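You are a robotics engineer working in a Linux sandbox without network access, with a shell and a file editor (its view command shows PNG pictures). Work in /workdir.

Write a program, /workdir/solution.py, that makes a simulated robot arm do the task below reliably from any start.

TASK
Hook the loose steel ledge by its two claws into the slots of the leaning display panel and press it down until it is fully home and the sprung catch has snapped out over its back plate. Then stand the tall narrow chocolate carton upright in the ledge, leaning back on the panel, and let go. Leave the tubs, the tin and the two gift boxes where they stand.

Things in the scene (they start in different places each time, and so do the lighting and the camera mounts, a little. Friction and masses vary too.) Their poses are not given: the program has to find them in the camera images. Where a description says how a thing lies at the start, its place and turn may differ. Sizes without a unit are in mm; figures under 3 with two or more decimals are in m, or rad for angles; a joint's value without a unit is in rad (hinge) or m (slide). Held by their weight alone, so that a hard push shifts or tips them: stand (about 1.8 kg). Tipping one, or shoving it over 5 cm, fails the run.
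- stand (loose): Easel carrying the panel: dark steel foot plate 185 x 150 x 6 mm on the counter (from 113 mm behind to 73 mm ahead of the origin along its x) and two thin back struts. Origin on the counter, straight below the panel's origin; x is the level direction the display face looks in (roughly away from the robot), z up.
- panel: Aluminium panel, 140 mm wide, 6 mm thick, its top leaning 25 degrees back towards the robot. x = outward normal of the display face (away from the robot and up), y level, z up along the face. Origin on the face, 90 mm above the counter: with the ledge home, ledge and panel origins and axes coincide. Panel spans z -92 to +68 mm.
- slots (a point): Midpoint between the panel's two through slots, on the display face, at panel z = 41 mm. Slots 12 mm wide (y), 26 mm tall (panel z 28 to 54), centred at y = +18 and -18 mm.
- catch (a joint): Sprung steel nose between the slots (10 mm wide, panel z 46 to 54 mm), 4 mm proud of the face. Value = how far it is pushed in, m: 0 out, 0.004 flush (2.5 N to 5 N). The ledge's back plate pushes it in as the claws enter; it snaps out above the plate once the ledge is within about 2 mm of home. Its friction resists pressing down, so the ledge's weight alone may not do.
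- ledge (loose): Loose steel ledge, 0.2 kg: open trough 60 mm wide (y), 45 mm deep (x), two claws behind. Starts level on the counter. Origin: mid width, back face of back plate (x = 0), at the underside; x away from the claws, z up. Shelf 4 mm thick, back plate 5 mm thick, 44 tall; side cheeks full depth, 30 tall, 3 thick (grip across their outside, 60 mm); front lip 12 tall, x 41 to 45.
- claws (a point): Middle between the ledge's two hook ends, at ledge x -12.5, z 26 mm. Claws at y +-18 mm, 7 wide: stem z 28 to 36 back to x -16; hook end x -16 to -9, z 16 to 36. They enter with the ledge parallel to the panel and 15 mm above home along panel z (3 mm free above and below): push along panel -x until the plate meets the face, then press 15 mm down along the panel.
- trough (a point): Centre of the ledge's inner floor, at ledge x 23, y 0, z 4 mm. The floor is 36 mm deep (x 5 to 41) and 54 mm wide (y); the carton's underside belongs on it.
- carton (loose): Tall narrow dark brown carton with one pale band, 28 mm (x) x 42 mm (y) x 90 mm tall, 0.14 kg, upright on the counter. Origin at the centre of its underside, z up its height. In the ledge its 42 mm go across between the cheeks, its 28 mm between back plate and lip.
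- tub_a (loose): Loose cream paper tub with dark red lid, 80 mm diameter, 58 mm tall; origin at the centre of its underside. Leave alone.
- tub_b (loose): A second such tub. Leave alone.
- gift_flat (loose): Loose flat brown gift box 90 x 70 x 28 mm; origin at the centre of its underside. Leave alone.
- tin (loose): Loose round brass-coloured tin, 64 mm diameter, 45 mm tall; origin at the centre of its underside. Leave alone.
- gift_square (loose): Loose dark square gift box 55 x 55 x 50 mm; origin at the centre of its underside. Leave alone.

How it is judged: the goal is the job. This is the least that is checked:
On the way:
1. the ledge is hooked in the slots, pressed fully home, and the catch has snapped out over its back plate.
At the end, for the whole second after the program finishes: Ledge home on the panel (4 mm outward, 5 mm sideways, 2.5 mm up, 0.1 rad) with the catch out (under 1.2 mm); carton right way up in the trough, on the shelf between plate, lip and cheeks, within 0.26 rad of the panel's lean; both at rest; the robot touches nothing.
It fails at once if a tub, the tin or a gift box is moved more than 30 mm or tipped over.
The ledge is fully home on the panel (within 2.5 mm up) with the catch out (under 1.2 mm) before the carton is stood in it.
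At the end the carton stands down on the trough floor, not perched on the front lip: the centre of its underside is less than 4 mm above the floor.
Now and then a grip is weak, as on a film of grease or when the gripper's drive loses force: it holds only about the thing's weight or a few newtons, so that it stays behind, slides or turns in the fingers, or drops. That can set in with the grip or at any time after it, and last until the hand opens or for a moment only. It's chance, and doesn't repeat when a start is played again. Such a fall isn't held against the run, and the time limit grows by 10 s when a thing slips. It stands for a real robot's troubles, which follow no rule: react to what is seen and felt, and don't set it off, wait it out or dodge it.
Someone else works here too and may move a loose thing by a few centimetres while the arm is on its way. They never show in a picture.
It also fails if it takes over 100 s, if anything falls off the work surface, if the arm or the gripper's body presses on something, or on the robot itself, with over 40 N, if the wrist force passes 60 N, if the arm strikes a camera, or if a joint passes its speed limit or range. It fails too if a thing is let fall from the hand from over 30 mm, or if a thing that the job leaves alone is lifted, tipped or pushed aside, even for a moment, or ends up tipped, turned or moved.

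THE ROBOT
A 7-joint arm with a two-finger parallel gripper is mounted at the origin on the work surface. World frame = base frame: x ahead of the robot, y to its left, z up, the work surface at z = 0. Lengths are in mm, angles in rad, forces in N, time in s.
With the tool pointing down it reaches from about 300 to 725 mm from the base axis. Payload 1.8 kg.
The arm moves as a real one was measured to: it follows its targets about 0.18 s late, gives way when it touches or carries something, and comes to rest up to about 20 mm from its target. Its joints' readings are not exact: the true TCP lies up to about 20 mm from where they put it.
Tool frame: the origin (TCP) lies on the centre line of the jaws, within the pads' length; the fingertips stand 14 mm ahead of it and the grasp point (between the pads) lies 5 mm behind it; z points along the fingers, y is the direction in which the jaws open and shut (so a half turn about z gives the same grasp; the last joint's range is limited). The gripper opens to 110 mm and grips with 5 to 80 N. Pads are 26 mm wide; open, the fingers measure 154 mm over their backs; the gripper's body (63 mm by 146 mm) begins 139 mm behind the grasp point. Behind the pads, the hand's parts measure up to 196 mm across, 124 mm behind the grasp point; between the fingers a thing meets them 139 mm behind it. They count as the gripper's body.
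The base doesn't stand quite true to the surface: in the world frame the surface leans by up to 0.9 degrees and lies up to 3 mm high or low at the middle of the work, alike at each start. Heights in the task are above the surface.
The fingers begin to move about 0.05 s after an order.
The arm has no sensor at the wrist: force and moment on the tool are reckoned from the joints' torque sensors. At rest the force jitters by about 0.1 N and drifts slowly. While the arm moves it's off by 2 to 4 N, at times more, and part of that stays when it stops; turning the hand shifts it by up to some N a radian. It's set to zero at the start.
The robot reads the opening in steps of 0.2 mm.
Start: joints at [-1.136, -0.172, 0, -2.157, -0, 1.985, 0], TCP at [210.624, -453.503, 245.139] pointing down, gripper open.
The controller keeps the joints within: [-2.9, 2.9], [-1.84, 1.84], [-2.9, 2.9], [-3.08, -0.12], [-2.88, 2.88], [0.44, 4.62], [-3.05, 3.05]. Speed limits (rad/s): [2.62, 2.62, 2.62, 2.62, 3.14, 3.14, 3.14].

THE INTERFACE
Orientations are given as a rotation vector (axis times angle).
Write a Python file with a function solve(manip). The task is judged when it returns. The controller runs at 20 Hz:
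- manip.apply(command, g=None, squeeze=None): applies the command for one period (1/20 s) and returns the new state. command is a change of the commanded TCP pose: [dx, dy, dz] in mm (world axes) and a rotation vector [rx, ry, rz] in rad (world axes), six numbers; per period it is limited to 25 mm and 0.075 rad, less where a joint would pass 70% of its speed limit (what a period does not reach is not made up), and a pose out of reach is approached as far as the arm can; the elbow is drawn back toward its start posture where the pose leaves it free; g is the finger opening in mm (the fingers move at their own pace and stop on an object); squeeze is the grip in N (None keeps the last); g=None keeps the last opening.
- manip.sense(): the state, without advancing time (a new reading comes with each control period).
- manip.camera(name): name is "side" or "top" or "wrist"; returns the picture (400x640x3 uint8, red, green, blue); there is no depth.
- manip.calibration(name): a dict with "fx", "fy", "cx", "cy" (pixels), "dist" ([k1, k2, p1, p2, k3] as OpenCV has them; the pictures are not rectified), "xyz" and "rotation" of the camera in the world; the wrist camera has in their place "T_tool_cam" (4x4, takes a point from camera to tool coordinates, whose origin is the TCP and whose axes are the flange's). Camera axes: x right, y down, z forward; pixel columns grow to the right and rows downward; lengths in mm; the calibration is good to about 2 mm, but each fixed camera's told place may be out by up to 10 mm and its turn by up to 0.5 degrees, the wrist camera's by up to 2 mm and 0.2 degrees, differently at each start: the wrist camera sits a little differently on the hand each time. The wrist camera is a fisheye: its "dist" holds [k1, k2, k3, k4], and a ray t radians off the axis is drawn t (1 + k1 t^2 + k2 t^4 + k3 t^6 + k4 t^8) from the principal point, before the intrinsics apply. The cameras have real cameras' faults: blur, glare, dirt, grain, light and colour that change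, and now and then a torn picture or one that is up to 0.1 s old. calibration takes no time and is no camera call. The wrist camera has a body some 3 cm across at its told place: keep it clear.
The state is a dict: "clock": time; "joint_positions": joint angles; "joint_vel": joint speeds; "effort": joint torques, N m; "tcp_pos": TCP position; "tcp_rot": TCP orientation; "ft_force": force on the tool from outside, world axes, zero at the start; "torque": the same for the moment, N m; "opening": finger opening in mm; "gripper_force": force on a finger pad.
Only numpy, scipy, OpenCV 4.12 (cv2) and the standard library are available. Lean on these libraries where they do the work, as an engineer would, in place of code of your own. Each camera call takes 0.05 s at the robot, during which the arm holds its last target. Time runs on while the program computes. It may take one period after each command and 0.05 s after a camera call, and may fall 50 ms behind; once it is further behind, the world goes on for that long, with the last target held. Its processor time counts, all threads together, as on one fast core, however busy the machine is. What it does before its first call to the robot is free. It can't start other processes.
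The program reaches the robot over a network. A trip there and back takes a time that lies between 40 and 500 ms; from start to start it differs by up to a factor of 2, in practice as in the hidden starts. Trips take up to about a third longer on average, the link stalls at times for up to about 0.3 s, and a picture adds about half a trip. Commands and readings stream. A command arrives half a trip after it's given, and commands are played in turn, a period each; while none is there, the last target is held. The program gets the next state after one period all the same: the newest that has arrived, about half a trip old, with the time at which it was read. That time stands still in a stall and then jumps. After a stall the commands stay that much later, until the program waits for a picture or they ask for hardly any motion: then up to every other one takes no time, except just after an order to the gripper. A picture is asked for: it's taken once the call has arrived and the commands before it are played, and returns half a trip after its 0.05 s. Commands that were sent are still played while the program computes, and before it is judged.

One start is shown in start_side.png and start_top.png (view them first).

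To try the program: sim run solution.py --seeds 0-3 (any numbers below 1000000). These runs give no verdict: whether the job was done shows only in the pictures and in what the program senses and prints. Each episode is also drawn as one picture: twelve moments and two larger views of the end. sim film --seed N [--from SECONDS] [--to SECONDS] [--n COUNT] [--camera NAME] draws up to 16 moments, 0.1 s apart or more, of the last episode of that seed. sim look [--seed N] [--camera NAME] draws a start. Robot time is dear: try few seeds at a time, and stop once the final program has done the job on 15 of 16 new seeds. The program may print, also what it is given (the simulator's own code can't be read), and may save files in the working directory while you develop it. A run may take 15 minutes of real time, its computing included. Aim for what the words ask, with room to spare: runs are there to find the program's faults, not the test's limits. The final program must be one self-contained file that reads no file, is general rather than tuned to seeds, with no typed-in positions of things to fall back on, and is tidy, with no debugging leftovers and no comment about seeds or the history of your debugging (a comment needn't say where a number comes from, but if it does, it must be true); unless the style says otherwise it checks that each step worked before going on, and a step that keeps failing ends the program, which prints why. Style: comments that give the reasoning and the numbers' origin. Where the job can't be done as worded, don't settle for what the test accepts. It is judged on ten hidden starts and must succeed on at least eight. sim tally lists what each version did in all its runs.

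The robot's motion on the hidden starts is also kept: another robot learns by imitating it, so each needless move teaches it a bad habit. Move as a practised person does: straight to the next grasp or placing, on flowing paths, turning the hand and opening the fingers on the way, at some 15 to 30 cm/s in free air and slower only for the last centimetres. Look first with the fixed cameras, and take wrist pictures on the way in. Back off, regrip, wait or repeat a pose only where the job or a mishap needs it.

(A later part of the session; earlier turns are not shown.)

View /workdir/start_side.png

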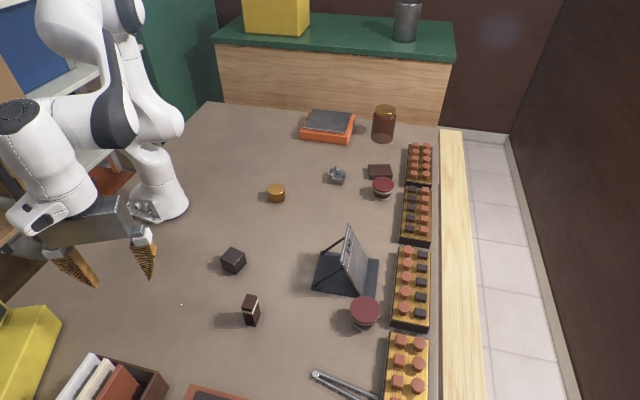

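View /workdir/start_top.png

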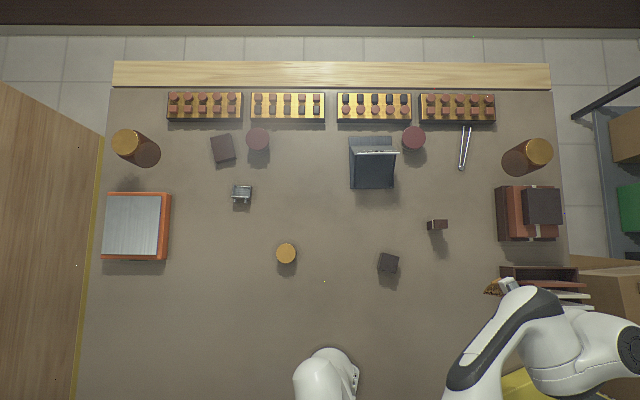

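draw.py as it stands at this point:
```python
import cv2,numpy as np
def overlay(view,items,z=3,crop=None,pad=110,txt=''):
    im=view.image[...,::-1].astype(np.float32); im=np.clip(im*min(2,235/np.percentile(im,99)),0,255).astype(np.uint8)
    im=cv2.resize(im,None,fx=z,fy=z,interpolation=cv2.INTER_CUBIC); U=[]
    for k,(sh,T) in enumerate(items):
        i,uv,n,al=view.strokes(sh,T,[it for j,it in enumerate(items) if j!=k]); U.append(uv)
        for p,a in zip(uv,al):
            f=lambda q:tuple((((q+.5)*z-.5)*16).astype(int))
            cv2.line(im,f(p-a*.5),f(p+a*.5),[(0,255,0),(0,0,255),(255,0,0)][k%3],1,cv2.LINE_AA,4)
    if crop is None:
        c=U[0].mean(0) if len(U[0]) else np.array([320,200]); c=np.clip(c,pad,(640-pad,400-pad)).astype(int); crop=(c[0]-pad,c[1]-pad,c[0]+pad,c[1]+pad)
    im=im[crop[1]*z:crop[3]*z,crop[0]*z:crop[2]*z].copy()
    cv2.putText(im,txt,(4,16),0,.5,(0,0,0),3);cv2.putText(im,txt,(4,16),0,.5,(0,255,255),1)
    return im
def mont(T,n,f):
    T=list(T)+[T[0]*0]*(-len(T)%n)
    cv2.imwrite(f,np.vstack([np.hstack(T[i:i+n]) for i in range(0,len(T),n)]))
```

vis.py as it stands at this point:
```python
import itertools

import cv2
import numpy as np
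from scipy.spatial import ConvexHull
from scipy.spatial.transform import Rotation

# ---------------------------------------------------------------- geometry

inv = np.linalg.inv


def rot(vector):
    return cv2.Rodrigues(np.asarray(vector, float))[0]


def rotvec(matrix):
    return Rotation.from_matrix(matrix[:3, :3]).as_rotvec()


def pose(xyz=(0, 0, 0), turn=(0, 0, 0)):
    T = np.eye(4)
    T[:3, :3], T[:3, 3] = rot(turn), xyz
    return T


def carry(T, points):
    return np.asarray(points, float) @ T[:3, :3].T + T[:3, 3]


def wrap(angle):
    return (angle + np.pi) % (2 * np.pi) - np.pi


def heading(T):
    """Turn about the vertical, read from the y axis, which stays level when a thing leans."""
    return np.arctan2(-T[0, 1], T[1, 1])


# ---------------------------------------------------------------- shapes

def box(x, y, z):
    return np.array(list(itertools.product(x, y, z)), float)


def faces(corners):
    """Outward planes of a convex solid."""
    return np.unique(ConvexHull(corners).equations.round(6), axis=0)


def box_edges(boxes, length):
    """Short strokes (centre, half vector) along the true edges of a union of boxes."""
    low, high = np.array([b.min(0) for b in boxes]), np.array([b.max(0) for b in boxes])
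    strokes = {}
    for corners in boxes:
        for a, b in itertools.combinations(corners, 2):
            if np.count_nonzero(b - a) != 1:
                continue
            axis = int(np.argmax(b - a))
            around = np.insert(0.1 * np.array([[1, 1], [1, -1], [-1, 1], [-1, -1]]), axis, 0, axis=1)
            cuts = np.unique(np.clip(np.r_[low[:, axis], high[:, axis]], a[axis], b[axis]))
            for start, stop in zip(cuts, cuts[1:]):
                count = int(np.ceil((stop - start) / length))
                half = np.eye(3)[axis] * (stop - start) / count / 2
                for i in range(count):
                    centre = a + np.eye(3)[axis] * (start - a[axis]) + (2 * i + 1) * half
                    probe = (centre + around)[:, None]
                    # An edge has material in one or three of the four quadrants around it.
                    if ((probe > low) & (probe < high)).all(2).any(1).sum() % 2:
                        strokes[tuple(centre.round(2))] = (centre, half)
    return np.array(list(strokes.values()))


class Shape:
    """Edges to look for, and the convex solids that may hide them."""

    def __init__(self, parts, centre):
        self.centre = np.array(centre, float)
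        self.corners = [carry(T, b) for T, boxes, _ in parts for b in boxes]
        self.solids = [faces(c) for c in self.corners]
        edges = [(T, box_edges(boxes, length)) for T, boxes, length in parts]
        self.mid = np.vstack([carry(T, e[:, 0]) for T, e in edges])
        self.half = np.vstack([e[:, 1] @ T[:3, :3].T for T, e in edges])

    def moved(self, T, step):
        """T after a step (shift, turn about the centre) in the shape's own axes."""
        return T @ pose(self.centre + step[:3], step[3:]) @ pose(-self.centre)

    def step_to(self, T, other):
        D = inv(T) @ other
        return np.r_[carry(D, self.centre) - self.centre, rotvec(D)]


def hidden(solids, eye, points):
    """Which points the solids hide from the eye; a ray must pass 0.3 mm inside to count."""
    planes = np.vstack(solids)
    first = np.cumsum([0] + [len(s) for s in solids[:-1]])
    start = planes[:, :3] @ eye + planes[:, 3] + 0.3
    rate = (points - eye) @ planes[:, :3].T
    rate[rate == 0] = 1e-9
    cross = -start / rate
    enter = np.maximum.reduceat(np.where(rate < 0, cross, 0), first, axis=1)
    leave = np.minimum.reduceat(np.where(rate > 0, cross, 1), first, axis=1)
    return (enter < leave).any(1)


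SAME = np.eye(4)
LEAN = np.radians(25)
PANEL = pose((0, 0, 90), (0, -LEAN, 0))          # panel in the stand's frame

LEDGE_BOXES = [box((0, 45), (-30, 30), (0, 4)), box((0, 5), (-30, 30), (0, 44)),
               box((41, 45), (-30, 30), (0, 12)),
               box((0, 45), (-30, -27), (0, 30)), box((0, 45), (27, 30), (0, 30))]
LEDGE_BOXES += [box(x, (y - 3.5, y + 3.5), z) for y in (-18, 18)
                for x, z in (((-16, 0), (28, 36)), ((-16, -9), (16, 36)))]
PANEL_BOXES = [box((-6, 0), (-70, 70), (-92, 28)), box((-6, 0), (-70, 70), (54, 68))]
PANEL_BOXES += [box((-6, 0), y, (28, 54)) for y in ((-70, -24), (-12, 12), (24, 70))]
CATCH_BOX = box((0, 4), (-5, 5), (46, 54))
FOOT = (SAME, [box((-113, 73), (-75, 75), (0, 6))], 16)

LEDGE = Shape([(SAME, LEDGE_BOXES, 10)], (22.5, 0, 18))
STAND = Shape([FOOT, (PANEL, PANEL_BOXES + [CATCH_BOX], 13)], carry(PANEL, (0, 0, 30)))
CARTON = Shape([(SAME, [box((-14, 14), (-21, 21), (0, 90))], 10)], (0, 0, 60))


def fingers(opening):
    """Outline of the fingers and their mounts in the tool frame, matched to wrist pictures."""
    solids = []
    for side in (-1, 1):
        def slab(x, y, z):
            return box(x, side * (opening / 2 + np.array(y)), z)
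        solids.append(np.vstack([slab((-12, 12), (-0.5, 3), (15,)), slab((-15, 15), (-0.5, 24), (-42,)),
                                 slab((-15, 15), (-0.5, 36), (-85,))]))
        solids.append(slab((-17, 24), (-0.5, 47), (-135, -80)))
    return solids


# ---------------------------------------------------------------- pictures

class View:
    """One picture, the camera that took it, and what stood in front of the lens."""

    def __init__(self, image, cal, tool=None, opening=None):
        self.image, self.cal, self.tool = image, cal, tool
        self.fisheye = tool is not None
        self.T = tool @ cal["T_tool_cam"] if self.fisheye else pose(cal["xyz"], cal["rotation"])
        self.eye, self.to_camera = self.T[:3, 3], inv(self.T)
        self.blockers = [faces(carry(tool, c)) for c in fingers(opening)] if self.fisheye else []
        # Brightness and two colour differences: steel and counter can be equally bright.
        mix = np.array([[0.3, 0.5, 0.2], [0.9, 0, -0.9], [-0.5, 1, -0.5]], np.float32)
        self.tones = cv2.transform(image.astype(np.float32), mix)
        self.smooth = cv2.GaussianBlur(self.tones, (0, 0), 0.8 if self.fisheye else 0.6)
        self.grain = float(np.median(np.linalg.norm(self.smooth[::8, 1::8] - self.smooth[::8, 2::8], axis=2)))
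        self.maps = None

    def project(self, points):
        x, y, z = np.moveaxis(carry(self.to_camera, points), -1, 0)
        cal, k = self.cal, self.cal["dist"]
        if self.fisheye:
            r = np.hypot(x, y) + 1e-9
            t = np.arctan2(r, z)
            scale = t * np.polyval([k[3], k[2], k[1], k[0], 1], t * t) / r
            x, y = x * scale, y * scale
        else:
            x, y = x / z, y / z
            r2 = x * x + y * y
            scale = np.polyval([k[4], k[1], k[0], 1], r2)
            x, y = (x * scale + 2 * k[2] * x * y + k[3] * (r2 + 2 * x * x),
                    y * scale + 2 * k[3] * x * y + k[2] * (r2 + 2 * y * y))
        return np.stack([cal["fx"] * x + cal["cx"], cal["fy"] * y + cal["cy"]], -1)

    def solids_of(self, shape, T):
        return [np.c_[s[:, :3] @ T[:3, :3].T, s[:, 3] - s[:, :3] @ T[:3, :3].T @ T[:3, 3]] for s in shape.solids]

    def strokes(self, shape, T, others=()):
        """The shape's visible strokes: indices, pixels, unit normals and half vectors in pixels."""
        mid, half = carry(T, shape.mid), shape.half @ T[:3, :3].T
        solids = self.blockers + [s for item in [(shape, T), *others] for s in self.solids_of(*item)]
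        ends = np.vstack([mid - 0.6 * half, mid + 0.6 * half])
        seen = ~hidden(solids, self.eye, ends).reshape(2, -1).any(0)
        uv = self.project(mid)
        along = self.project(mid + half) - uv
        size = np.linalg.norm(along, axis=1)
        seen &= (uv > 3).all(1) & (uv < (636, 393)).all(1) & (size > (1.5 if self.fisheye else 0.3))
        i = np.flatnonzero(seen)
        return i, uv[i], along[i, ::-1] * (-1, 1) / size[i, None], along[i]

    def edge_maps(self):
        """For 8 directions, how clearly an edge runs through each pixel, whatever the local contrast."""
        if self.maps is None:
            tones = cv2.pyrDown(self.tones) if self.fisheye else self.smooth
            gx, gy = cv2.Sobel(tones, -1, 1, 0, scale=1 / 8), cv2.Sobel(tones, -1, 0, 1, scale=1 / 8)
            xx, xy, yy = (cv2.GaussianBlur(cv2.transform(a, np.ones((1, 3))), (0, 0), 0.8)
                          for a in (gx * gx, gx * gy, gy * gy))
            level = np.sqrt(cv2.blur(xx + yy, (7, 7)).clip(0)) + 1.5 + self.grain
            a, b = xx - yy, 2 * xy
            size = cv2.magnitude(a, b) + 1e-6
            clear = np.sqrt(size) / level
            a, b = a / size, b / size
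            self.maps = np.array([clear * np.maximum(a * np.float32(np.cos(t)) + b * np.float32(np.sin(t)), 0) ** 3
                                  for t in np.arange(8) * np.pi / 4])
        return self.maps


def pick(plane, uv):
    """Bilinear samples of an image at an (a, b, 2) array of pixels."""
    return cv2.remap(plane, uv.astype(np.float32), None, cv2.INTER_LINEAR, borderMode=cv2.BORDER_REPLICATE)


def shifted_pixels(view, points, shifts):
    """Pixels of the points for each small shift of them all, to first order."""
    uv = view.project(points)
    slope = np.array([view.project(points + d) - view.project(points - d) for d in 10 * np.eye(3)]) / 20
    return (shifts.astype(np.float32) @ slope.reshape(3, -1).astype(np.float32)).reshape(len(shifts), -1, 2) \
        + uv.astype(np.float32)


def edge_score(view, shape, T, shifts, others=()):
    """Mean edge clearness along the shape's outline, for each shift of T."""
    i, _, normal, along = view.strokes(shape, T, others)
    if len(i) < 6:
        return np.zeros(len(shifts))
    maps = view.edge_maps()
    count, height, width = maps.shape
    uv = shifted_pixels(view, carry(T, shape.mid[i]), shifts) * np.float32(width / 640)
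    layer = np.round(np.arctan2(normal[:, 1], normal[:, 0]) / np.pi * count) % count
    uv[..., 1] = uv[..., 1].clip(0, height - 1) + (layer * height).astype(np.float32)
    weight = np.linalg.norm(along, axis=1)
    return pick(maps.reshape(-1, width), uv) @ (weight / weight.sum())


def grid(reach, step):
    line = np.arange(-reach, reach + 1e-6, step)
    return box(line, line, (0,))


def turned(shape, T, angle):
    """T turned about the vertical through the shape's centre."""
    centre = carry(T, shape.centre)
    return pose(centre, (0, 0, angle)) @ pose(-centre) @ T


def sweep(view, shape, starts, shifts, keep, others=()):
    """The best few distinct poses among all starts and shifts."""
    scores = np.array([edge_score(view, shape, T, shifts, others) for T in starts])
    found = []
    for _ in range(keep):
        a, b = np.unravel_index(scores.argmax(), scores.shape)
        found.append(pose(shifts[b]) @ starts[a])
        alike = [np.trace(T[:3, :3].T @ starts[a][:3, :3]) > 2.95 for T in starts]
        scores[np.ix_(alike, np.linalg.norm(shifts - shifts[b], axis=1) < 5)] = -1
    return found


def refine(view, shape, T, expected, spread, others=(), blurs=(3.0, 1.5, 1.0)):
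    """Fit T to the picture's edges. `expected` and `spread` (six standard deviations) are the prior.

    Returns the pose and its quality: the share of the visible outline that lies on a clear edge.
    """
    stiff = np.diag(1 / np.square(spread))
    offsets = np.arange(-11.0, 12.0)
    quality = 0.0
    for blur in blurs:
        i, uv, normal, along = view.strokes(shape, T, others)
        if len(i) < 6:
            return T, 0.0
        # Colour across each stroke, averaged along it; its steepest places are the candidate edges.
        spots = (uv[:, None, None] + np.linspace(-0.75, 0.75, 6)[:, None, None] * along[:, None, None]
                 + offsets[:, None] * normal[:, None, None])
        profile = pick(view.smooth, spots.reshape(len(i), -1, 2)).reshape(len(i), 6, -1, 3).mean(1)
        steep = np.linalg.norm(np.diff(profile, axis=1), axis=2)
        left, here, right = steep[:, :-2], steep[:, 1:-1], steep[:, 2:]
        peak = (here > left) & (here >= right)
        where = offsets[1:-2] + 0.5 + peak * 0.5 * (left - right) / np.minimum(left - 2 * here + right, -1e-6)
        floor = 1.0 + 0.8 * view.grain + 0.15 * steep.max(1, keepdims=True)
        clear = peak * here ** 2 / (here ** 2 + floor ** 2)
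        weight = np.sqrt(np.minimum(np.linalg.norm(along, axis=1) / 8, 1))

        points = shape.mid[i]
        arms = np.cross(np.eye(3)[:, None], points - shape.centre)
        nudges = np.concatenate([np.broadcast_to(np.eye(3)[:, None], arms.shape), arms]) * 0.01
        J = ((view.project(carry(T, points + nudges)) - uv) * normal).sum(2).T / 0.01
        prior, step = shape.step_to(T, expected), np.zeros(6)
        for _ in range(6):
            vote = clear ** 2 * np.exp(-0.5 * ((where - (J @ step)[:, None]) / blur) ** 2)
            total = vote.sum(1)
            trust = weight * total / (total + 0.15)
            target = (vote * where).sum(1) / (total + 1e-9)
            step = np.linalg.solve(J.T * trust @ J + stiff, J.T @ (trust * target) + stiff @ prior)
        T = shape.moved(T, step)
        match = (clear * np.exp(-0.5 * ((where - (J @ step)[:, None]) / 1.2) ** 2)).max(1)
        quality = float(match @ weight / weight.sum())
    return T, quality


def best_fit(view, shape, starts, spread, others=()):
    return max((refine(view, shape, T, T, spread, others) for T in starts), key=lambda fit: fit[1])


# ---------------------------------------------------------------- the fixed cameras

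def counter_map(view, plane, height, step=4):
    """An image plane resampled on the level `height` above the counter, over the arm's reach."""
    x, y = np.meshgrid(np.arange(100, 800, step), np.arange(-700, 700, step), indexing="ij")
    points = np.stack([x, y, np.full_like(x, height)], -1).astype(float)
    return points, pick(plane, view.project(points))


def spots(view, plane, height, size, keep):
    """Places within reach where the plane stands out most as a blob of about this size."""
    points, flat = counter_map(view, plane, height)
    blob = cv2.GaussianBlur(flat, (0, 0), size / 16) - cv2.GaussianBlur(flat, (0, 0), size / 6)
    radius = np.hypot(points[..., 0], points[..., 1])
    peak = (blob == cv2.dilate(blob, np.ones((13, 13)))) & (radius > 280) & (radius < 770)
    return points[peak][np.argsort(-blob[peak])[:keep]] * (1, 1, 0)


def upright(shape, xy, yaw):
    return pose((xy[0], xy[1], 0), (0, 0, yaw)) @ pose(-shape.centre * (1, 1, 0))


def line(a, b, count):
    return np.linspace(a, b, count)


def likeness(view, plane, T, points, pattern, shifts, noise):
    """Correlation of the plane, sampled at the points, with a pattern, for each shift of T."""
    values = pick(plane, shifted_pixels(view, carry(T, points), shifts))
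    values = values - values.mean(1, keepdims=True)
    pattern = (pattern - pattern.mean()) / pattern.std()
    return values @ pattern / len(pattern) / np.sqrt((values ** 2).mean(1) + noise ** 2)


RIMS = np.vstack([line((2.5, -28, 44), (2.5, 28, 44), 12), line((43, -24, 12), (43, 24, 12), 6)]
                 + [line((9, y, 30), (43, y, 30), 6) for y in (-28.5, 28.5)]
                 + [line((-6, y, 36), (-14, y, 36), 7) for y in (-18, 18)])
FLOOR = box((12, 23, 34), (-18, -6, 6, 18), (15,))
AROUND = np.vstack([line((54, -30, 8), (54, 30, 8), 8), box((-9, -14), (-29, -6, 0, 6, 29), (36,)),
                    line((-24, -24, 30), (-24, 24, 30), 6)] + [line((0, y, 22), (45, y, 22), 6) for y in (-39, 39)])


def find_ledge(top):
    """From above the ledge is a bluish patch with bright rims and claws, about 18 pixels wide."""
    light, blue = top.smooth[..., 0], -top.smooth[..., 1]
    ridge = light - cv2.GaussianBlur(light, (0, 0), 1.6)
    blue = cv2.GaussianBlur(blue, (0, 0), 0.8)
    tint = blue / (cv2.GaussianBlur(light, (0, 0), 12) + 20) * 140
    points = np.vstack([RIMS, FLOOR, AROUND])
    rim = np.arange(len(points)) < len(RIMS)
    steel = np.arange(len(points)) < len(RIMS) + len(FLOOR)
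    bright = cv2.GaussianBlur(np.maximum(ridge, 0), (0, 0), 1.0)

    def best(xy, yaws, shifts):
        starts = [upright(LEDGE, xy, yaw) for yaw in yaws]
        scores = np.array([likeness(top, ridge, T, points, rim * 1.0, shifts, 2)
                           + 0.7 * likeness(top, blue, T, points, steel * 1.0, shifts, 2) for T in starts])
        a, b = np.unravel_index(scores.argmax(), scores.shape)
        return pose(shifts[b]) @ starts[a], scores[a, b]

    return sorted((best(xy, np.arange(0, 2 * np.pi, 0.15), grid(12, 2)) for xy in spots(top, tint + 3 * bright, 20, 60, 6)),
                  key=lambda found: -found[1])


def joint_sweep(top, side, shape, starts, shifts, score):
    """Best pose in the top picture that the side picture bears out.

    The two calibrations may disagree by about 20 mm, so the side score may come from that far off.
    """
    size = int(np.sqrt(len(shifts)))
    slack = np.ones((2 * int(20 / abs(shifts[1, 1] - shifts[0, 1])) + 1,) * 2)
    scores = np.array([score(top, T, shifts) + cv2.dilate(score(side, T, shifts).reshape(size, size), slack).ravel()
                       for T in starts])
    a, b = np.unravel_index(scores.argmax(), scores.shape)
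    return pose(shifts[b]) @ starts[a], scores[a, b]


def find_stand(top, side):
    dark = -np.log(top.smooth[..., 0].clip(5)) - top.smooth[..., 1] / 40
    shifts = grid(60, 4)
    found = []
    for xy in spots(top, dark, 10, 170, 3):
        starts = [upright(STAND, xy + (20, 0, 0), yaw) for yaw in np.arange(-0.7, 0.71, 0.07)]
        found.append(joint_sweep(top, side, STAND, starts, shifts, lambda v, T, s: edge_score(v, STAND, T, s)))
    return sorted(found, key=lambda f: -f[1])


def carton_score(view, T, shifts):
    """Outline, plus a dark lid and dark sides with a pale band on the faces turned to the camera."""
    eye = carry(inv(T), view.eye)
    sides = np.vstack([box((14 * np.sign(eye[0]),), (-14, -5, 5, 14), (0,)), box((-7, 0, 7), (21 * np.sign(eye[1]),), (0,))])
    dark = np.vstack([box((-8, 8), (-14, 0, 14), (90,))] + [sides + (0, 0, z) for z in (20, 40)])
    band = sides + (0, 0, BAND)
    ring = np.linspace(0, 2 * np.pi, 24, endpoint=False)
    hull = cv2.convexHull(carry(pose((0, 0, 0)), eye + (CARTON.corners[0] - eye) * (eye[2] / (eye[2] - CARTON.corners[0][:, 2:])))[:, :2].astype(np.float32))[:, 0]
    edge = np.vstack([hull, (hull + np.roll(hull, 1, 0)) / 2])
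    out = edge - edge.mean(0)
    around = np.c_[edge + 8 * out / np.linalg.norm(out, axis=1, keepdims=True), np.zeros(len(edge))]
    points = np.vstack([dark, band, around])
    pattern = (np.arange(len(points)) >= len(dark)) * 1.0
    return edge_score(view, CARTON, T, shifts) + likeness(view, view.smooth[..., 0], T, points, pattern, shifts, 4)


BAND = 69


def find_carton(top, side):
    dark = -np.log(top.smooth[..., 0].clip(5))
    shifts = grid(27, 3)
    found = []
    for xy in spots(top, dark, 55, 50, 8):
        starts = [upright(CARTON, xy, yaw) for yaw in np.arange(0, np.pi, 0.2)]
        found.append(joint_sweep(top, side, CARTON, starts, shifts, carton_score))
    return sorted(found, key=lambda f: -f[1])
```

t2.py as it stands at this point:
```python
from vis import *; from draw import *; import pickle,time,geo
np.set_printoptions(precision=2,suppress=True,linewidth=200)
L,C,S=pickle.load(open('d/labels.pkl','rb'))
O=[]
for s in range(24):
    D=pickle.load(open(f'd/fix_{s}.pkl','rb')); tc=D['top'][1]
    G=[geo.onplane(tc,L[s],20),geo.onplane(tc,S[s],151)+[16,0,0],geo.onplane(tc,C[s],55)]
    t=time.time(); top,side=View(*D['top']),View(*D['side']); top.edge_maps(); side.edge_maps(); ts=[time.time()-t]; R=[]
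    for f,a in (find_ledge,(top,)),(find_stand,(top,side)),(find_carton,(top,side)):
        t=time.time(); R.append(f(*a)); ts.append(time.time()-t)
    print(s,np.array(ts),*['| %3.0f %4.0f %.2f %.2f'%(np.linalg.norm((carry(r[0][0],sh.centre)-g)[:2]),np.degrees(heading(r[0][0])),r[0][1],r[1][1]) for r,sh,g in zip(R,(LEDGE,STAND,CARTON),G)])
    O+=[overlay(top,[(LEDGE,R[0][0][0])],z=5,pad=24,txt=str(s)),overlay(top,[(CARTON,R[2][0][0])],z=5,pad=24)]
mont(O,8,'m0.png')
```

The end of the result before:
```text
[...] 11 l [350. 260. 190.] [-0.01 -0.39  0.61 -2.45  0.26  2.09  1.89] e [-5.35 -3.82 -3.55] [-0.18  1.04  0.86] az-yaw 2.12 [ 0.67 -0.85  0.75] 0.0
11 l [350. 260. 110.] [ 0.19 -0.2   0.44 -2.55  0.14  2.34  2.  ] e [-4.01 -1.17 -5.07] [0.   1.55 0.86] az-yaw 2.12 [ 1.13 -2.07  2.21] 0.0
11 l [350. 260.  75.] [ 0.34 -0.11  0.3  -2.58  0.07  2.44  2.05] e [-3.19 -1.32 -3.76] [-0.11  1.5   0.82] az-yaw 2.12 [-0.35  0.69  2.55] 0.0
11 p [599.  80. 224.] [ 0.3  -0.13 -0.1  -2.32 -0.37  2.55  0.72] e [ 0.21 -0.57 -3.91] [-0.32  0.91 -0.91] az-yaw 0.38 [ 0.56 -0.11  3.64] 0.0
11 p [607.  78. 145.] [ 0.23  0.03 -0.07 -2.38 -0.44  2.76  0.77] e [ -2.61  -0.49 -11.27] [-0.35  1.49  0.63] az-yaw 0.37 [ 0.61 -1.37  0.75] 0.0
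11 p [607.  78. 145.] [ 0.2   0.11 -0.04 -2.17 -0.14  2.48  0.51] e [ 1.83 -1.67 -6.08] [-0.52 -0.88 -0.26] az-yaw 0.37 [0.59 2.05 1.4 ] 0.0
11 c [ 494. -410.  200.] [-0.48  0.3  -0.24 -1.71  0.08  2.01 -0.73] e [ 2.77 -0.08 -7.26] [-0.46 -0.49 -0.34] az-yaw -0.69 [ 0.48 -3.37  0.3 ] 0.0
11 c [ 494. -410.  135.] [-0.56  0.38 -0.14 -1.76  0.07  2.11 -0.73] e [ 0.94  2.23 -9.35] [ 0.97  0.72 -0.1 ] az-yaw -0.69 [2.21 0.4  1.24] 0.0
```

```bash
cd /workdir; python3 - <<'E'
s=open('vis.py').read()
s=s[:s.index('def best_fit')]
s=s.replace('from scipy.spatial import','from scipy.interpolate import BSpline\nfrom scipy.spatial import')
s=s.replace('''CARTON = Shape([(SAME, [box((-14, 14), (-21, 21), (0, 90))], 10)], (0, 0, 60))
''','''CARTON = Shape([(SAME, [box((-14, 14), (-21, 21), (0, 90))], 10)], (0, 0, 60))
BAND = (62, 76)                                  # heights of the pale band, measured in wrist pictures
CARTON.paint([((x, y, z), (0, 5, 0)) for z in BAND for x in (-14, 14) for y in (-15, -5, 5, 15)]
             + [((x, y, z), (4.5, 0, 0)) for z in BAND for x in (-9, 0, 9) for y in (-21, 21)])
''')
s=s.replace('''    def moved(self''','''    def paint(self, strokes):
        """Add edges of colour, as (centre, half vector)."""
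        mid, half = np.swapaxes(strokes, 0, 1)
        self.mid, self.half = np.vstack([self.mid, mid]), np.vstack([self.half, half])

    def moved(self''')
s=s.replace("np.arange(-11.0, 12.0)","np.arange(-13.0, 14.0)")
open('p_vis.py','w').write(s)
E
cat > p_fix.py <<'E'
def locate(view, shape, starts, shifts, spread, others=()):
    """Sweep, then fit. Depth is the picture's weak direction, so nearer and farther are tried too."""
    fits = [(*refine(view, shape, T, T, spread, others), T) for T in sweep(view, shape, starts, shifts, 3, others)]
    T, quality, start = max(fits, key=lambda fit: fit[1])
    ray = carry(T, shape.centre) - view.eye
    for depth in (-6, 6):
        deeper = pose(ray * depth / np.linalg.norm(ray)) @ T
        fits.append(refine(view, shape, deeper, start, spread, others, blurs=(4.0, 2.0, 1.0)))
    return max(fits, key=lambda fit: fit[1])[:2]


# ---------------------------------------------------------------- the fixed cameras

def overhead(view, plane, height):
    """An image plane resampled on a 4 mm grid at a height above the counter, and that grid."""
    points = box(np.arange(0, 860, 4), np.arange(-800, 800, 4), (height,)).reshape(215, 400, 3)
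    coarse = view.project(points[2::5, 2::5]).astype(np.float32)
    return points, pick(plane, cv2.resize(coarse, (400, 215)))


def ring_mean(flat, inner, outer):
    radius = 4 * np.hypot(*np.mgrid[-20:21, -20:21])
    ring = ((radius >= inner) & (radius <= outer)).astype(np.float32)
    return cv2.filter2D(flat, -1, ring / ring.sum())


def peaks(points, score, keep):
    """The best few local maxima within the arm's reach."""
    radius = np.hypot(points[..., 0], points[..., 1])
    peak = (score == cv2.dilate(score, np.ones((13, 13)))) & (radius > 280) & (radius < 770)
    return points[peak][np.argsort(-score[peak])[:keep]]


def upright(shape, place, yaw):
    return pose((place[0], place[1], 0), (0, 0, yaw)) @ pose(-shape.centre * (1, 1, 0))


def likeness(view, plane, T, points, marked, shifts, noise):
    """Correlation of the plane, sampled at the points, with the first `marked` points standing out."""
    values = pick(plane, shifted_pixels(view, carry(T, points), shifts))
    values -= values.mean(1, keepdims=True)
    pattern = np.arange(len(points)) < marked
    pattern = (pattern - pattern.mean()) / pattern.std()
    return values @ pattern / len(pattern) / np.sqrt((values ** 2).mean(1) + noise ** 2)


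def agree(top, side, score, groups, reach, step):
    """The pose that scores best in the top picture and that the side picture bears out.

    Each group holds the turns to try at one place. The two calibrations may disagree by some
    20 mm, so the side picture is searched that far around the top picture's best match.
    """
    shifts, slack, found = grid(reach, step), grid(21, 3), []
    for starts in groups:
        for T in starts:
            scores = score(top, T, shifts)
            found.append((scores.max(), pose(shifts[scores.argmax()]) @ T))
    found.sort(key=lambda item: -item[0])
    best = max(((value + score(side, T, slack).max(), T) for value, T in found[:20]), key=lambda item: item[0])
    return best[1], best[0]


RIMS = np.vstack([np.linspace((2.5, -28, 44), (2.5, 28, 44), 12), np.linspace((43, -24, 12), (43, 24, 12), 6),
                  *(np.linspace((9, y, 30), (43, y, 30), 6) for y in (-28.5, 28.5)),
                  *(np.linspace((-6, y, 36), (-14, y, 36), 7) for y in (-18, 18))])
STEEL = np.vstack([RIMS, box((12, 23, 34), (-18, -6, 6, 18), (15,))])
LEDGE_PATCH = np.vstack([STEEL, np.linspace((54, -30, 8), (54, 30, 8), 8), box((-9, -14), (-29, -6, 0, 6, 29), (36,)),
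                         np.linspace((-24, -24, 30), (-24, 24, 30), 6),
                         *(np.linspace((0, y, 22), (45, y, 22), 6) for y in (-39, 39))])


def find_ledge(top, side):
    """From afar the ledge is a bluish, finely drawn patch on plain counter, with bright rims and claws."""
    planes = {}
    for view in (top, side):
        light = view.smooth[..., 0]
        ridge = light - cv2.GaussianBlur(light, (0, 0), 1.6)
        planes[view] = ridge, cv2.GaussianBlur(-view.smooth[..., 1], (0, 0), 0.8)

    def score(view, T, shifts):
        ridge, blue = planes[view]
        return (2 * edge_score(view, LEDGE, T, shifts) + likeness(view, ridge, T, LEDGE_PATCH, len(RIMS), shifts, 2)
                + 0.6 * likeness(view, blue, T, LEDGE_PATCH, len(STEEL), shifts, 2))

    level = cv2.blur(top.smooth[..., 0], (25, 25)) + 15
    points, detail = overhead(top, np.tanh(np.abs(planes[top][0]) / level / 0.06), 20)
    _, tint = overhead(top, planes[top][1] / level, 20)
    patch = (ring_mean(detail, 0, 34) - ring_mean(detail, 52, 80)
             + 3 * np.minimum(ring_mean(tint, 0, 28) - ring_mean(tint, 48, 70), 0.1))
    groups = [[upright(LEDGE, place, yaw) for yaw in np.arange(32) * np.pi / 16] for place in peaks(points, patch, 3)]
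    return agree(top, side, score, groups, 14, 2)


def find_stand(top, side):
    """The stand is the one large dark bluish patch; it faces roughly away from the robot."""
    points, dark = overhead(top, -np.log(top.smooth[..., 0].clip(5)) - top.smooth[..., 1] / 40, 10)
    patch = cv2.GaussianBlur(dark, (0, 0), 10) - cv2.blur(dark, (91, 91))
    groups = [[upright(STAND, place + (20, 0, 0), yaw) for yaw in np.linspace(-0.63, 0.63, 19)]
              for place in peaks(points, patch, 2)]
    return agree(top, side, lambda view, T, shifts: edge_score(view, STAND, T, shifts), groups, 48, 4)


def carton_score(view, T, shifts):
    """The outline, and the band and the counter around both being paler than the lid and sides."""
    eye, corners = carry(inv(T), view.eye), CARTON.corners[0]
    near = np.sign(eye)
    sides = np.vstack([box((14 * near[0],), (-14, -5, 5, 14), (0,)), box((-7, 0, 7), (21 * near[1],), (0,))])
    cast = eye + (corners - eye) * eye[2] / (eye[2] - corners[:, 2:])
    hull = cv2.convexHull(cast[:, :2].astype(np.float32))[:, 0]
    outline = np.vstack([hull, (hull + np.roll(hull, 1, 0)) / 2])
    outward = outline - outline.mean(0)
    around = outline + 8 * outward / np.linalg.norm(outward, axis=1, keepdims=True)
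    pale = np.vstack([sides + (0, 0, np.mean(BAND)), np.pad(around, ((0, 0), (0, 1)))])
    points = np.vstack([pale, box((-8, 8), (-14, 0, 14), (90,)), sides + (0, 0, 20), sides + (0, 0, 40)])
    return edge_score(view, CARTON, T, shifts) + likeness(view, view.light, T, points, len(pale), shifts, 4)


def find_carton(top, side):
    """The carton is a small dark patch on plain counter."""
    points, light = overhead(top, np.log(top.light.clip(5) + 10), 55)
    around = ring_mean(light, 50, 75)
    clutter = np.sqrt((ring_mean(light ** 2, 50, 75) - around ** 2).clip(0))
    patch = around - ring_mean(light, 0, 20) - 1.5 * clutter
    groups = [[upright(CARTON, place, yaw) for yaw in np.arange(14) * np.pi / 14] for place in peaks(points, patch, 5)]
    return agree(top, side, carton_score, groups, 33, 3)


E
sed -i 's/^        self.grain = /        self.light = self.smooth[..., 0].copy()\n        self.grain = /' p_vis.py
cat p_vis.py p_fix.py > v2.py
cat > t2.py <<'E'
from v2 import *; from draw import *; import pickle,time,geo
np.set_printoptions(precision=2,suppress=True,linewidth=200)
L,C,S=pickle.load(open('d/labels.pkl','rb'))
Y=np.radians([-48,-87,92,52,-128,72,-159,26,77,129,-102,-80,72,52,-102,129,-135,-128,-111,14,138,-145,175,-154])
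O=[]
for s in range(24):
    D=pickle.load(open(f'd/fix_{s}.pkl','rb')); tc=D['top'][1]
    G=[geo.onplane(tc,L[s],20),geo.onplane(tc,S[s],151)+[16,0,0],geo.onplane(tc,C[s],55)]
    t=time.time(); top,side=View(*D['top']),View(*D['side']); top.edge_maps(); side.edge_maps(); ts=[time.time()-t]; R=[]
    for f in find_ledge,find_stand,find_carton:
        t=time.time(); R.append(f(top,side)); ts.append(time.time()-t)
    print(s,np.array(ts),'%4.0f'%np.degrees(wrap(heading(R[0][0])-Y[s])),*['| %3.0f %4.0f %.2f'%(np.linalg.norm((carry(r[0],sh.centre)-g)[:2]),np.degrees(heading(r[0])),r[1]) for r,sh,g in zip(R,(LEDGE,STAND,CARTON),G)])
E
OPENBLAS_NUM_THREADS=1 python3 t2.py
```

```text
0 [0.09 0.31 0.13 0.18]    3 |   4  -45 4.53 |   8  -16 1.56 |   1  103 2.76
1 [0.06 0.31 0.12 0.18]   -3 |   4  -90 4.05 |   7   16 1.68 |   3   77 2.80
2 [0.06 0.42 0.12 0.16]   -2 |   7   90 3.85 |   4  -12 1.32 |   1   -0 2.41
3 [0.05 0.28 0.11 0.16]   -7 |   4   45 3.47 |   5    4 1.59 |   2   90 2.70
4 [0.05 0.28 0.11 0.15]    4 |   3 -124 3.37 |   5  -16 1.46 |   2   51 2.71
5 [0.05 0.28 0.11 0.15]   -4 |   7   68 3.17 |   2   -8 1.72 |   3   90 2.90
6 [0.05 0.28 0.12 0.15]    1 |   7 -158 3.54 |   2   -4 1.41 |   2   -0 2.82
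7 [0.05 0.27 0.12 0.16]    8 |   4   34 4.09 |   3   -8 1.59 |   2   13 2.91
8 [0.05 0.29 0.12 0.15]   13 |  10   90 3.34 |   6    8 1.57 |   2   77 2.90
9 [0.05 0.29 0.12 0.16]    6 |   3  135 3.35 |   9    8 1.20 |   1   -0 2.72
10 [0.05 0.28 0.13 0.16]    1 |   5 -101 4.00 |   2  -12 1.47 |   0   13 2.68
11 [0.05 0.29 0.12 0.16]    1 |   4  -79 3.48 |   6  -16 1.62 |   1   51 2.79
12 [0.05 0.29 0.12 0.16]   -4 |   4   68 4.15 |   8  -12 1.55 |   1   26 2.96
13 [0.05 0.3  0.13 0.17]   -7 |   5   45 3.56 |   6   -8 1.39 |   1   51 2.24
14 [0.06 0.36 0.18 0.26]    1 |   5 -101 3.69 |   5   12 1.55 |   4   26 2.23
15 [0.06 0.35 0.15 0.18]    6 |   3  135 2.68 |   7  -16 1.58 |   1   -0 2.69
16 [0.06 0.33 0.14 0.19]    0 |   1 -135 4.04 |   6   -4 1.46 |   2   64 2.83
17 [0.06 0.49 0.19 0.27]    4 |   2 -124 3.80 |   2   -4 1.67 |   1   13 2.73
18 [0.08 0.5  0.19 0.28]   -2 |   0 -113 4.11 |   2  -16 1.54 |   0   90 2.87
19 [0.08 0.46 0.13 0.18]   -3 |   5   11 3.59 |   1  -16 1.64 |   2   13 2.57
20 [0.05 0.32 0.12 0.16]   -3 |   6  135 3.21 |   2   -0 1.51 |   1   26 2.91
21 [0.06 0.29 0.12 0.19]   -1 |   2 -146 3.47 |   3  -16 1.31 |   4   51 2.59
22 [0.05 0.33 0.13 0.18]   -6 |   2  169 3.83 |   6    4 1.66 |   1   51 2.85
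23 [0.06 0.3  0.13 0.17]   -4 |   3 -158 3.96 |  10  -12 1.52 |   4  116 2.90
```

```bash
cd /workdir; cat > p_arm.py <<'E'
# ---------------------------------------------------------------- the arm

PERIOD = 0.05
START = np.array([210.624, -453.503, 245.139])   # the commanded TCP at the start
START_YAW = -1.136
DOWN = pose(turn=(np.pi, 0, 0))
UP = np.array([0.0, 0.0, 1.0])
SAG = 7.0            # the arm rests about this far below its target (measured 4 to 12 mm)
DELAY = 6            # periods from a command to its reading: 0.18 s of lag and a trip of about 0.1 s
SPEED = 280.0        # mm/s in free air
TURN_RATE = 1.35     # rad/s, under the 1.5 that a command may ask
WRIST_RANGE = 2.95   # the last joint ends at 3.05


def azimuth(T):
    return np.arctan2(T[1, 3], T[0, 3])


def tool_yaw(T):
    """Yaw of the hand, unwrapped so that going from one such yaw to another stays in the last joint's range."""
    return azimuth(T) + wrap(heading(T @ DOWN) - azimuth(T))


def path(start, goal, controls=(), speed=SPEED, ease=0.35):
    """One pose a period along a spline drawn toward the control points, the hand turning on the way."""
    points = np.array([start[:3, 3], *controls, goal[:3, 3]])
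    degree = min(3, len(points) - 1)
    knots = np.r_[[0] * degree, np.linspace(0, 1, len(points) - degree + 1), [1] * degree]
    curve = BSpline(knots, points, degree)(np.linspace(0, 1, 200))
    run = np.r_[0, np.cumsum(np.linalg.norm(np.diff(curve, axis=0), axis=1) + 1e-9)]
    yaws = tool_yaw(start), tool_yaw(goal)
    first, last = (rot(-yaw * UP) @ T[:3, :3] for yaw, T in zip(yaws, (start, goal)))
    tilt = rotvec(last @ first.T)
    cruise = max(run[-1] / speed, np.hypot(yaws[1] - yaws[0], np.linalg.norm(tilt)) / TURN_RATE, PERIOD)
    # A steady pace smoothed by a bell: gentle starts, and ends that creep in.
    bell = np.hanning(int(ease * (1 + min(cruise, 1)) / PERIOD) + 2)[1:-1]
    progress = np.cumsum(np.convolve(np.ones(int(np.ceil(cruise / PERIOD))), bell))
    poses = []
    for u in progress / progress[-1]:
        T = pose([np.interp(u * run[-1], run, axis) for axis in curve.T], np.interp(u, (0, 1), yaws) * UP)
        T[:3, :3] = T[:3, :3] @ rot(u * tilt) @ first
        poses.append(T)
    return poses


class Arm:
    """Follows a reference pose. A slowly learnt offset makes up for sag, load and joint friction."""

    def __init__(self, manip):
        self.manip, self.state = manip, manip.sense()
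        self.cals = {name: manip.calibration(name) for name in ("top", "side", "wrist")}
        self.sent = pose(START, START_YAW * UP) @ DOWN
        self.offset = SAG * UP
        self.ref = pose(-self.offset) @ self.sent
        self.refs = [self.ref] * (DELAY + 4)
        self.states = [self.state] * 4
        self.point = np.zeros(3)                 # the point in the tool frame that is to follow exactly

    @property
    def tool(self):
        return pose(self.state["tcp_pos"], self.state["tcp_rot"])

    @property
    def opening(self):
        return self.state["opening"]

    @property
    def force(self):
        return np.mean([s["ft_force"] for s in self.states], axis=0)

    @property
    def speed(self):
        old, new = self.states[-3], self.states[-1]
        elapsed = new["clock"] - old["clock"]
        return np.linalg.norm(new["tcp_pos"] - old["tcp_pos"]) / elapsed if elapsed > 0.02 else np.inf

    @property
    def error(self):
        """How far the followed point is from where the delayed reference puts it."""
        due = np.mean([carry(T, self.point) for T in self.refs[:7]], axis=0)
        return due - carry(self.tool, self.point)

    def step(self, ref=None, g=None, squeeze=None, learn=np.eye(3)):
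        """One period. `learn` projects on the directions in which the hand is free."""
        self.ref = self.ref if ref is None else ref
        target = pose(self.offset) @ self.ref
        shift, turn = target[:3, 3] - self.sent[:3, 3], rotvec(target[:3, :3] @ self.sent[:3, :3].T)
        shift /= max(1, np.linalg.norm(shift) / 24)
        turn /= max(1, np.linalg.norm(turn) / 0.074)
        self.sent = pose(self.sent[:3, 3] + shift) @ pose(turn=turn) @ pose(-self.sent[:3, 3]) @ self.sent
        self.state = self.manip.apply(np.r_[shift, turn], g, squeeze)
        self.refs = self.refs[1:] + [self.ref]
        self.states = self.states[1:] + [self.state]
        if self.state["clock"] > self.states[-2]["clock"]:
            # Along a moving reference the error is mostly lag, so it counts less there.
            travel = self.refs[-1][:3, 3] - self.refs[0][:3, 3]
            length = np.linalg.norm(travel)
            error = self.error
            error -= travel * (error @ travel) / (length ** 2 + 3 ** 2)
            # Small errors get twice the gain, to cross the 2 to 3 mm that joint friction swallows.
            error = np.clip(error, -4, 4) + np.clip(error, -1, 1)
            self.offset = self.offset + learn @ error * 1.6 * PERIOD / (1 + (length / 35) ** 2)
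            self.offset = SAG * UP + np.clip(self.offset - SAG * UP, -12, 12)

    def follow(self, poses, g=None, stop=None, learn=np.eye(3)):
        """Play a path. Returns False if `stop` cut it short."""
        for T in poses:
            self.step(T, g, learn=learn)
            if stop and stop():
                return False
        return True

    def move(self, goal, controls=(), speed=SPEED, g=None, stop=None, learn=np.eye(3), ease=0.35):
        return self.follow(path(self.ref, goal, controls, speed, ease), g, stop, learn)

    def settle(self, within, axes=np.eye(3), limit=1.5):
        """Hold until the followed point has arrived, as seen along the given axes."""
        for _ in range(int(limit / PERIOD)):
            miss = axes @ (carry(self.ref, self.point) - carry(self.tool, self.point))
            if (np.abs(miss) < within).all() and self.speed < 8 * np.max(within):
                return
            self.step()

    def unload(self):
        """Make the reference the pose the hand really has, so that it presses on nothing."""
        self.ref = pose(carry(self.tool, self.point) - carry(self.ref, self.point)) @ self.ref
        self.refs = [self.ref] * len(self.refs)

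    def look(self, name="wrist"):
        image = self.manip.camera(name)
        self.state = self.manip.sense()
        # Some four periods have passed with the target held.
        self.refs = self.refs[4:] + [self.ref] * 4
        self.states = [self.state] * 4
        if name == "wrist":
            return View(image, self.cals[name], self.tool, self.opening)
        return View(image, self.cals[name])


E
cat > p_job.py <<'E'
# ---------------------------------------------------------------- the job

class Failure(Exception):
    """A step has kept failing."""


class Slip(Exception):
    """The thing is no longer in the hand as it should be."""


LEDGE_GRIP = pose((21, 0, 20)) @ DOWN
CARTON_GRIP = pose((0, 0, 68)) @ DOWN
FREE = (20, 20, 10, 0.015, 0.015, 0.2)
STAND_FREE = (20, 20, 10, 0.02, 0.025, 0.2)
HELD = (5, 1.5, 4, 0.015, 0.04, 0.03)
NONE = np.zeros((3, 3))


class Job:
    def __init__(self, manip):
        self.arm = Arm(manip)
        self.floor = 0.0

    def survey(self):
        top, side = self.arm.look("top"), self.arm.look("side")
        self.ledge, self.stand, self.carton = (find(top, side)[0] for find in (find_ledge, find_stand, find_carton))

    def reachable(self, tool):
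        twist = wrap(tool_yaw(tool) - azimuth(tool))
        excess = twist - np.clip(twist, -WRIST_RANGE, WRIST_RANGE)
        return tool @ pose(turn=excess * UP)

    def travel(self, goal, below, g=None, stop=None, lead=None):
        """One arc to the goal, just high enough for all that hangs `below` the TCP to clear the panel."""
        arm = self.arm
        start, end = arm.ref[:3, 3], goal[:3, 3]
        to_panel = inv(self.stand @ PANEL)
        for height in np.arange(max(end[2], 150), 420, 20):
            first = start + (np.array([0, 0, 0]) if lead is None else lead)
            controls = [np.r_[first[:2], max(height, start[2])], np.r_[end[:2] + 0.15 * (start - end)[:2], height]]
            poses = path(arm.ref, goal, controls)
            lowest = carry(to_panel, [carry(T, (0, 0, below)) for T in poses])
            gap = lowest - np.clip(lowest, (-6, -115, -92), (0, 115, 68))
            gap = np.linalg.norm(gap, axis=1)
            if gap.min() > min(55, gap[0] - 1, gap[-1] - 6):
                break
        return arm.follow(poses, g, stop)

    def sight(self, shape, guess, reach, turns, spread=FREE):
        view = self.arm.look()
        return locate(view, shape, [turned(shape, guess, a) for a in turns], grid(reach, 2.5), spread)

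    def grasp(self, shape, guess, grip, width, hover, turns, lead=None):
        arm = self.arm
        arm.point = np.zeros(3)

        def hand(T):
            options = [T @ grip] if shape is LEDGE else [T @ grip, T @ pose(turn=np.pi * UP) @ grip]
            return self.reachable(min(options, key=lambda H: abs(wrap(tool_yaw(H) - heading(self.stand)))))

        self.travel(pose((hover + 55) * UP) @ hand(guess), 14, g=width + 40, lead=lead)
        arm.settle(12)
        T, quality = self.sight(shape, guess, 65, turns)
        arm.move(pose(hover * UP) @ hand(T), speed=160)
        arm.settle(6)
        T, quality = self.sight(shape, T, 45, np.linspace(-0.3, 0.3, 7))
        goal = hand(T)
        arm.move(goal, [goal[:3, 3] + 0.8 * hover * UP], speed=100, g=width + 20)
        arm.settle(np.array([3, 3, 3]))
        for i in range(20):
            arm.step(g=0, squeeze=50 if shape is LEDGE else 30, learn=NONE)
            if arm.state["gripper_force"] > 20 and i > 3:
                break
        self.held = inv(arm.tool) @ T
        self.held[1, 3] = 0
        self.floor = T[2, 3]
        return T

    def in_hand(self, view, shape):
        T = view.tool @ self.held
        shifts = box(np.arange(-8, 9, 2), (-2, 0, 2), (-6, 0, 6)) @ T[:3, :3].T
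        T, quality = locate(view, shape, [T], shifts, HELD)
        self.held = inv(view.tool) @ T
        return T

    def at_panel(self, x, z):
        return self.stand @ PANEL @ pose((x, 0, z)) @ inv(self.held)

    def hook(self):
        arm = self.arm
        self.stand = pose((0, 0, self.floor)) @ self.stand
        self.travel(self.at_panel(65, 55), 20)
        arm.settle(10)
        view = arm.look()
        T = self.in_hand(view, LEDGE)
        self.stand, quality = locate(view, STAND, [turned(STAND, self.stand, a) for a in np.linspace(-0.15, 0.15, 7)],
                                     grid(65, 2.5), STAND_FREE, [(LEDGE, T)])
        arm.point = carry(self.held, (-12.5, 0, 26))
        arm.move(self.at_panel(30, 15), speed=120)
        arm.settle(2.5)
        view = arm.look()
        T = self.in_hand(view, LEDGE)
        self.stand, quality = locate(view, STAND, [turned(STAND, self.stand, a) for a in (-0.04, 0, 0.04)],
                                     grid(40, 2), STAND_FREE, [(LEDGE, T)])
        arm.point = carry(self.held, (-12.5, 0, 26))
        axes = (self.stand @ PANEL)[:3, :3].T
        arm.move(self.at_panel(21, 15), speed=40, ease=0.2)
        arm.settle(np.array([2.5, 0.9, 1.0]), axes)
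        arm.move(self.at_panel(-7, 15), speed=35, ease=0.2, learn=axes[1:].T @ axes[1:])
        for _ in range(5):
            arm.step(learn=NONE)
        view = arm.look()
        T = self.in_hand(view, LEDGE)
        arm.move(self.at_panel(-6, -8), speed=35, ease=0.2, learn=NONE)
        for _ in range(5):
            arm.step(learn=NONE)
        view = arm.look()
        T = self.in_hand(view, LEDGE)
        self.stand, quality = locate(view, STAND, [self.stand], grid(10, 2), STAND_FREE, [(LEDGE, T)])
        print("ledge on panel", (inv(self.stand @ PANEL) @ T)[:3, 3])
        arm.unload()
        for _ in range(6):
            arm.step(g=78, learn=NONE)

    def place(self):
        arm = self.arm
        self.travel(self.at_panel(40, 60), 68)
        arm.settle(4)
        view = arm.look()
        T = self.in_hand(view, CARTON)
        self.stand, quality = locate(view, DISPLAY, [turned(STAND, self.stand, a) for a in (-0.04, 0, 0.04)],
                                     grid(50, 2), (20, 20, 1.5, 0.005, 0.005, 0.1), [(CARTON, T)])
        arm.point = self.held[:3, 3].copy()
        axes = (self.stand @ PANEL)[:3, :3].T
        arm.move(self.at_panel(23, 22), [self.at_panel(25, 50)[:3, 3]], speed=90)
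        arm.settle(np.array([2, 2.5, 4]), axes)
        arm.move(self.at_panel(22, -3), speed=40, ease=0.2, learn=axes[:2].T @ axes[:2])
        for _ in range(5):
            arm.step(learn=NONE)
        view = arm.look()
        T = self.in_hand(view, CARTON)
        print("carton on panel", (inv(self.stand @ PANEL) @ T)[:3, 3])
        arm.unload()
        for _ in range(8):
            arm.step(g=70, learn=NONE)
        arm.move(pose(axes.T @ (20, 0, 70)) @ arm.ref, speed=200)
        arm.settle(8)
        view = arm.look()
        locate(view, CARTON, [T], grid(10, 2), HELD)

    def run(self):
        self.survey()
        self.grasp(LEDGE, self.ledge, LEDGE_GRIP, 60, 50, np.linspace(-0.4, 0.4, 9))
        self.hook()
        self.grasp(CARTON, pose(self.floor * UP) @ self.carton, CARTON_GRIP, 42, 55, np.arange(24) * np.pi / 24)
        self.place()


DISPLAY = Shape([FOOT, (PANEL, PANEL_BOXES + [CATCH_BOX], 13), (PANEL, LEDGE_BOXES, 10)], STAND.centre)


def solve(manip):
    try:
        Job(manip).run()
    except Failure as reason:
        print("Stopped:", reason)
E
cat > dbg.py <<'E'
import sys; sys.path.insert(0,'/workdir')
import numpy as np, pickle, time, traceback
import solution as S
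np.set_printoptions(precision=1,suppress=True,linewidth=200)
class M:
    def __init__(s,m): s.m=m; s.log=[]; s.pics=[]; s.fits=[]; s.job=None
    def sense(s): return s.m.sense()
    def calibration(s,n): return s.m.calibration(n)
    def camera(s,n):
        im=s.m.camera(n); s.pics.append((n,im,s.m.sense())); return im
    def apply(s,c,g=None,squeeze=None):
        st=s.m.apply(c,g,squeeze); a=s.job.arm
        f=sys._getframe(); names=[]
        while f: names.append(f.f_code.co_name); f=f.f_back
        s.log.append(dict(st=st,ref=a.ref,off=a.offset.copy(),g=g,point=a.point.copy(),stand=getattr(s.job,'stand',None),held=getattr(s.job,'held',None),fn='/'.join(names[2:names.index('run')][::-1]))); return st
def solve(m):
    w=M(m); loc=S.locate
    names={id(v):k for k,v in vars(S).items() if isinstance(v,S.Shape)}
    def locate(view,shape,starts,shifts,spread,others=()):
        t=time.process_time(); T,q=loc(view,shape,starts,shifts,spread,others)
        w.fits.append((len(w.pics)-1,names[id(shape)],T,q,[(names[id(a)],b) for a,b in others],starts,shifts,spread))
        print('%5.1f'%m.sense()['clock'],len(w.pics)-1,names[id(shape)],T[:3,3],np.degrees([T[2,0],T[2,1],S.heading(T)]),'q=%.2f'%q,'%.0fms'%((time.process_time()-t)*1e3)); return T,q
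    S.locate=locate
    init=S.Job.__init__
    def ini(self,mm): w.job=self; init(self,mm)
    S.Job.__init__=ini
    try: S.solve(w)
    except Exception: traceback.print_exc(file=sys.stdout)
    finally:
        k='%d'%abs(m.calibration('top')['xyz'][0]*1e4); print('KEY',k)
        pickle.dump((w.log,w.pics,w.fits,{n:m.calibration(n) for n in('top','side','wrist')}),open('d/r_%s.pkl'%k,'wb'))
E
cat > go.sh <<'E'
cat p_vis.py p_fix.py p_arm.py p_job.py > solution.py
sim run dbg.py --seeds $1 > o.txt; awk '/^seed/{s=$2; sub(":","",s)} /KEY/{system("mv d/r_"$2".pkl d/run_"s".pkl")}' o.txt; grep -v KEY o.txt | sed 's/(forces smoothed.*limit)//'
E
cat > show.py <<'E'
from solution import *; import solution as S; from draw import *; import pickle,sys
def load(s): return pickle.load(open(f'd/run_{s}.pkl','rb'))
def getview(pics,cals,i):
    n,im,x=pics[i]
    return View(im,cals[n],pose(x['tcp_pos'],x['tcp_rot']),x['opening']) if n=='wrist' else View(im,cals[n])
if __name__=='__main__':
  O=[]
  for s in sys.argv[1:]:
    log,pics,fits,cals=load(s)
    for i,(n,im,x) in enumerate(pics):
        if n!='wrist': continue
        F={f[1]:f for f in fits if f[0]==i}.values()
        o=overlay(getview(pics,cals,i),[(getattr(S,f[1]),f[2]) for f in F],z=2,crop=(200,120,440,400),txt=f'{s}:{i} t={x["clock"]:.1f} '+' '.join('%.2f'%f[3] for f in F))
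        O.append(o if len(sys.argv)<3 else cv2.resize(o,None,fx=.66,fy=.66,interpolation=cv2.INTER_AREA))
  mont(O,4 if len(sys.argv)<3 else 6,'m0.png')
E
cat > trace.py <<'E'
from show import *
np.set_printoptions(precision=1,suppress=True,linewidth=220,sign=' ',floatmode='fixed')
log,pics,fits,cals=load(sys.argv[1]); a,b=map(float,sys.argv[2:4]); k=int(sys.argv[4]) if len(sys.argv)>4 else 2
f=lambda v:' '.join('%6.1f'%x for x in v)
for l in log[::k]:
    st=l['st']
    if not a<=st['clock']<=b: continue
    T=pose(st['tcp_pos'],st['tcp_rot'])
    if 'hook' in l['fn'] or 'place' in l['fn']:
        P=inv(l['stand']@PANEL); H=l['held']; o=inv(H)@np.r_[l['point'],1]; o=o[:3]
    else: P=np.eye(4); H=np.eye(4); o=np.zeros(3)
    print('%5.2f'%st['clock'],f(carry(P@l['ref']@H,o)-o),'|',f(carry(P@T@H,o)-o),'| r',f(np.degrees(P[:3,:3]@rotvec(T[:3,:3]@l['ref'][:3,:3].T))),'| off',f(P[:3,:3]@l['off']),'| F',f(P[:3,:3]@st['ft_force']),'|',f([st['opening'],st['gripper_force']]),l['fn'][-22:])
E
sh go.sh 0; python3 show.py 0; python3 trace.py 0 2.5 40
```

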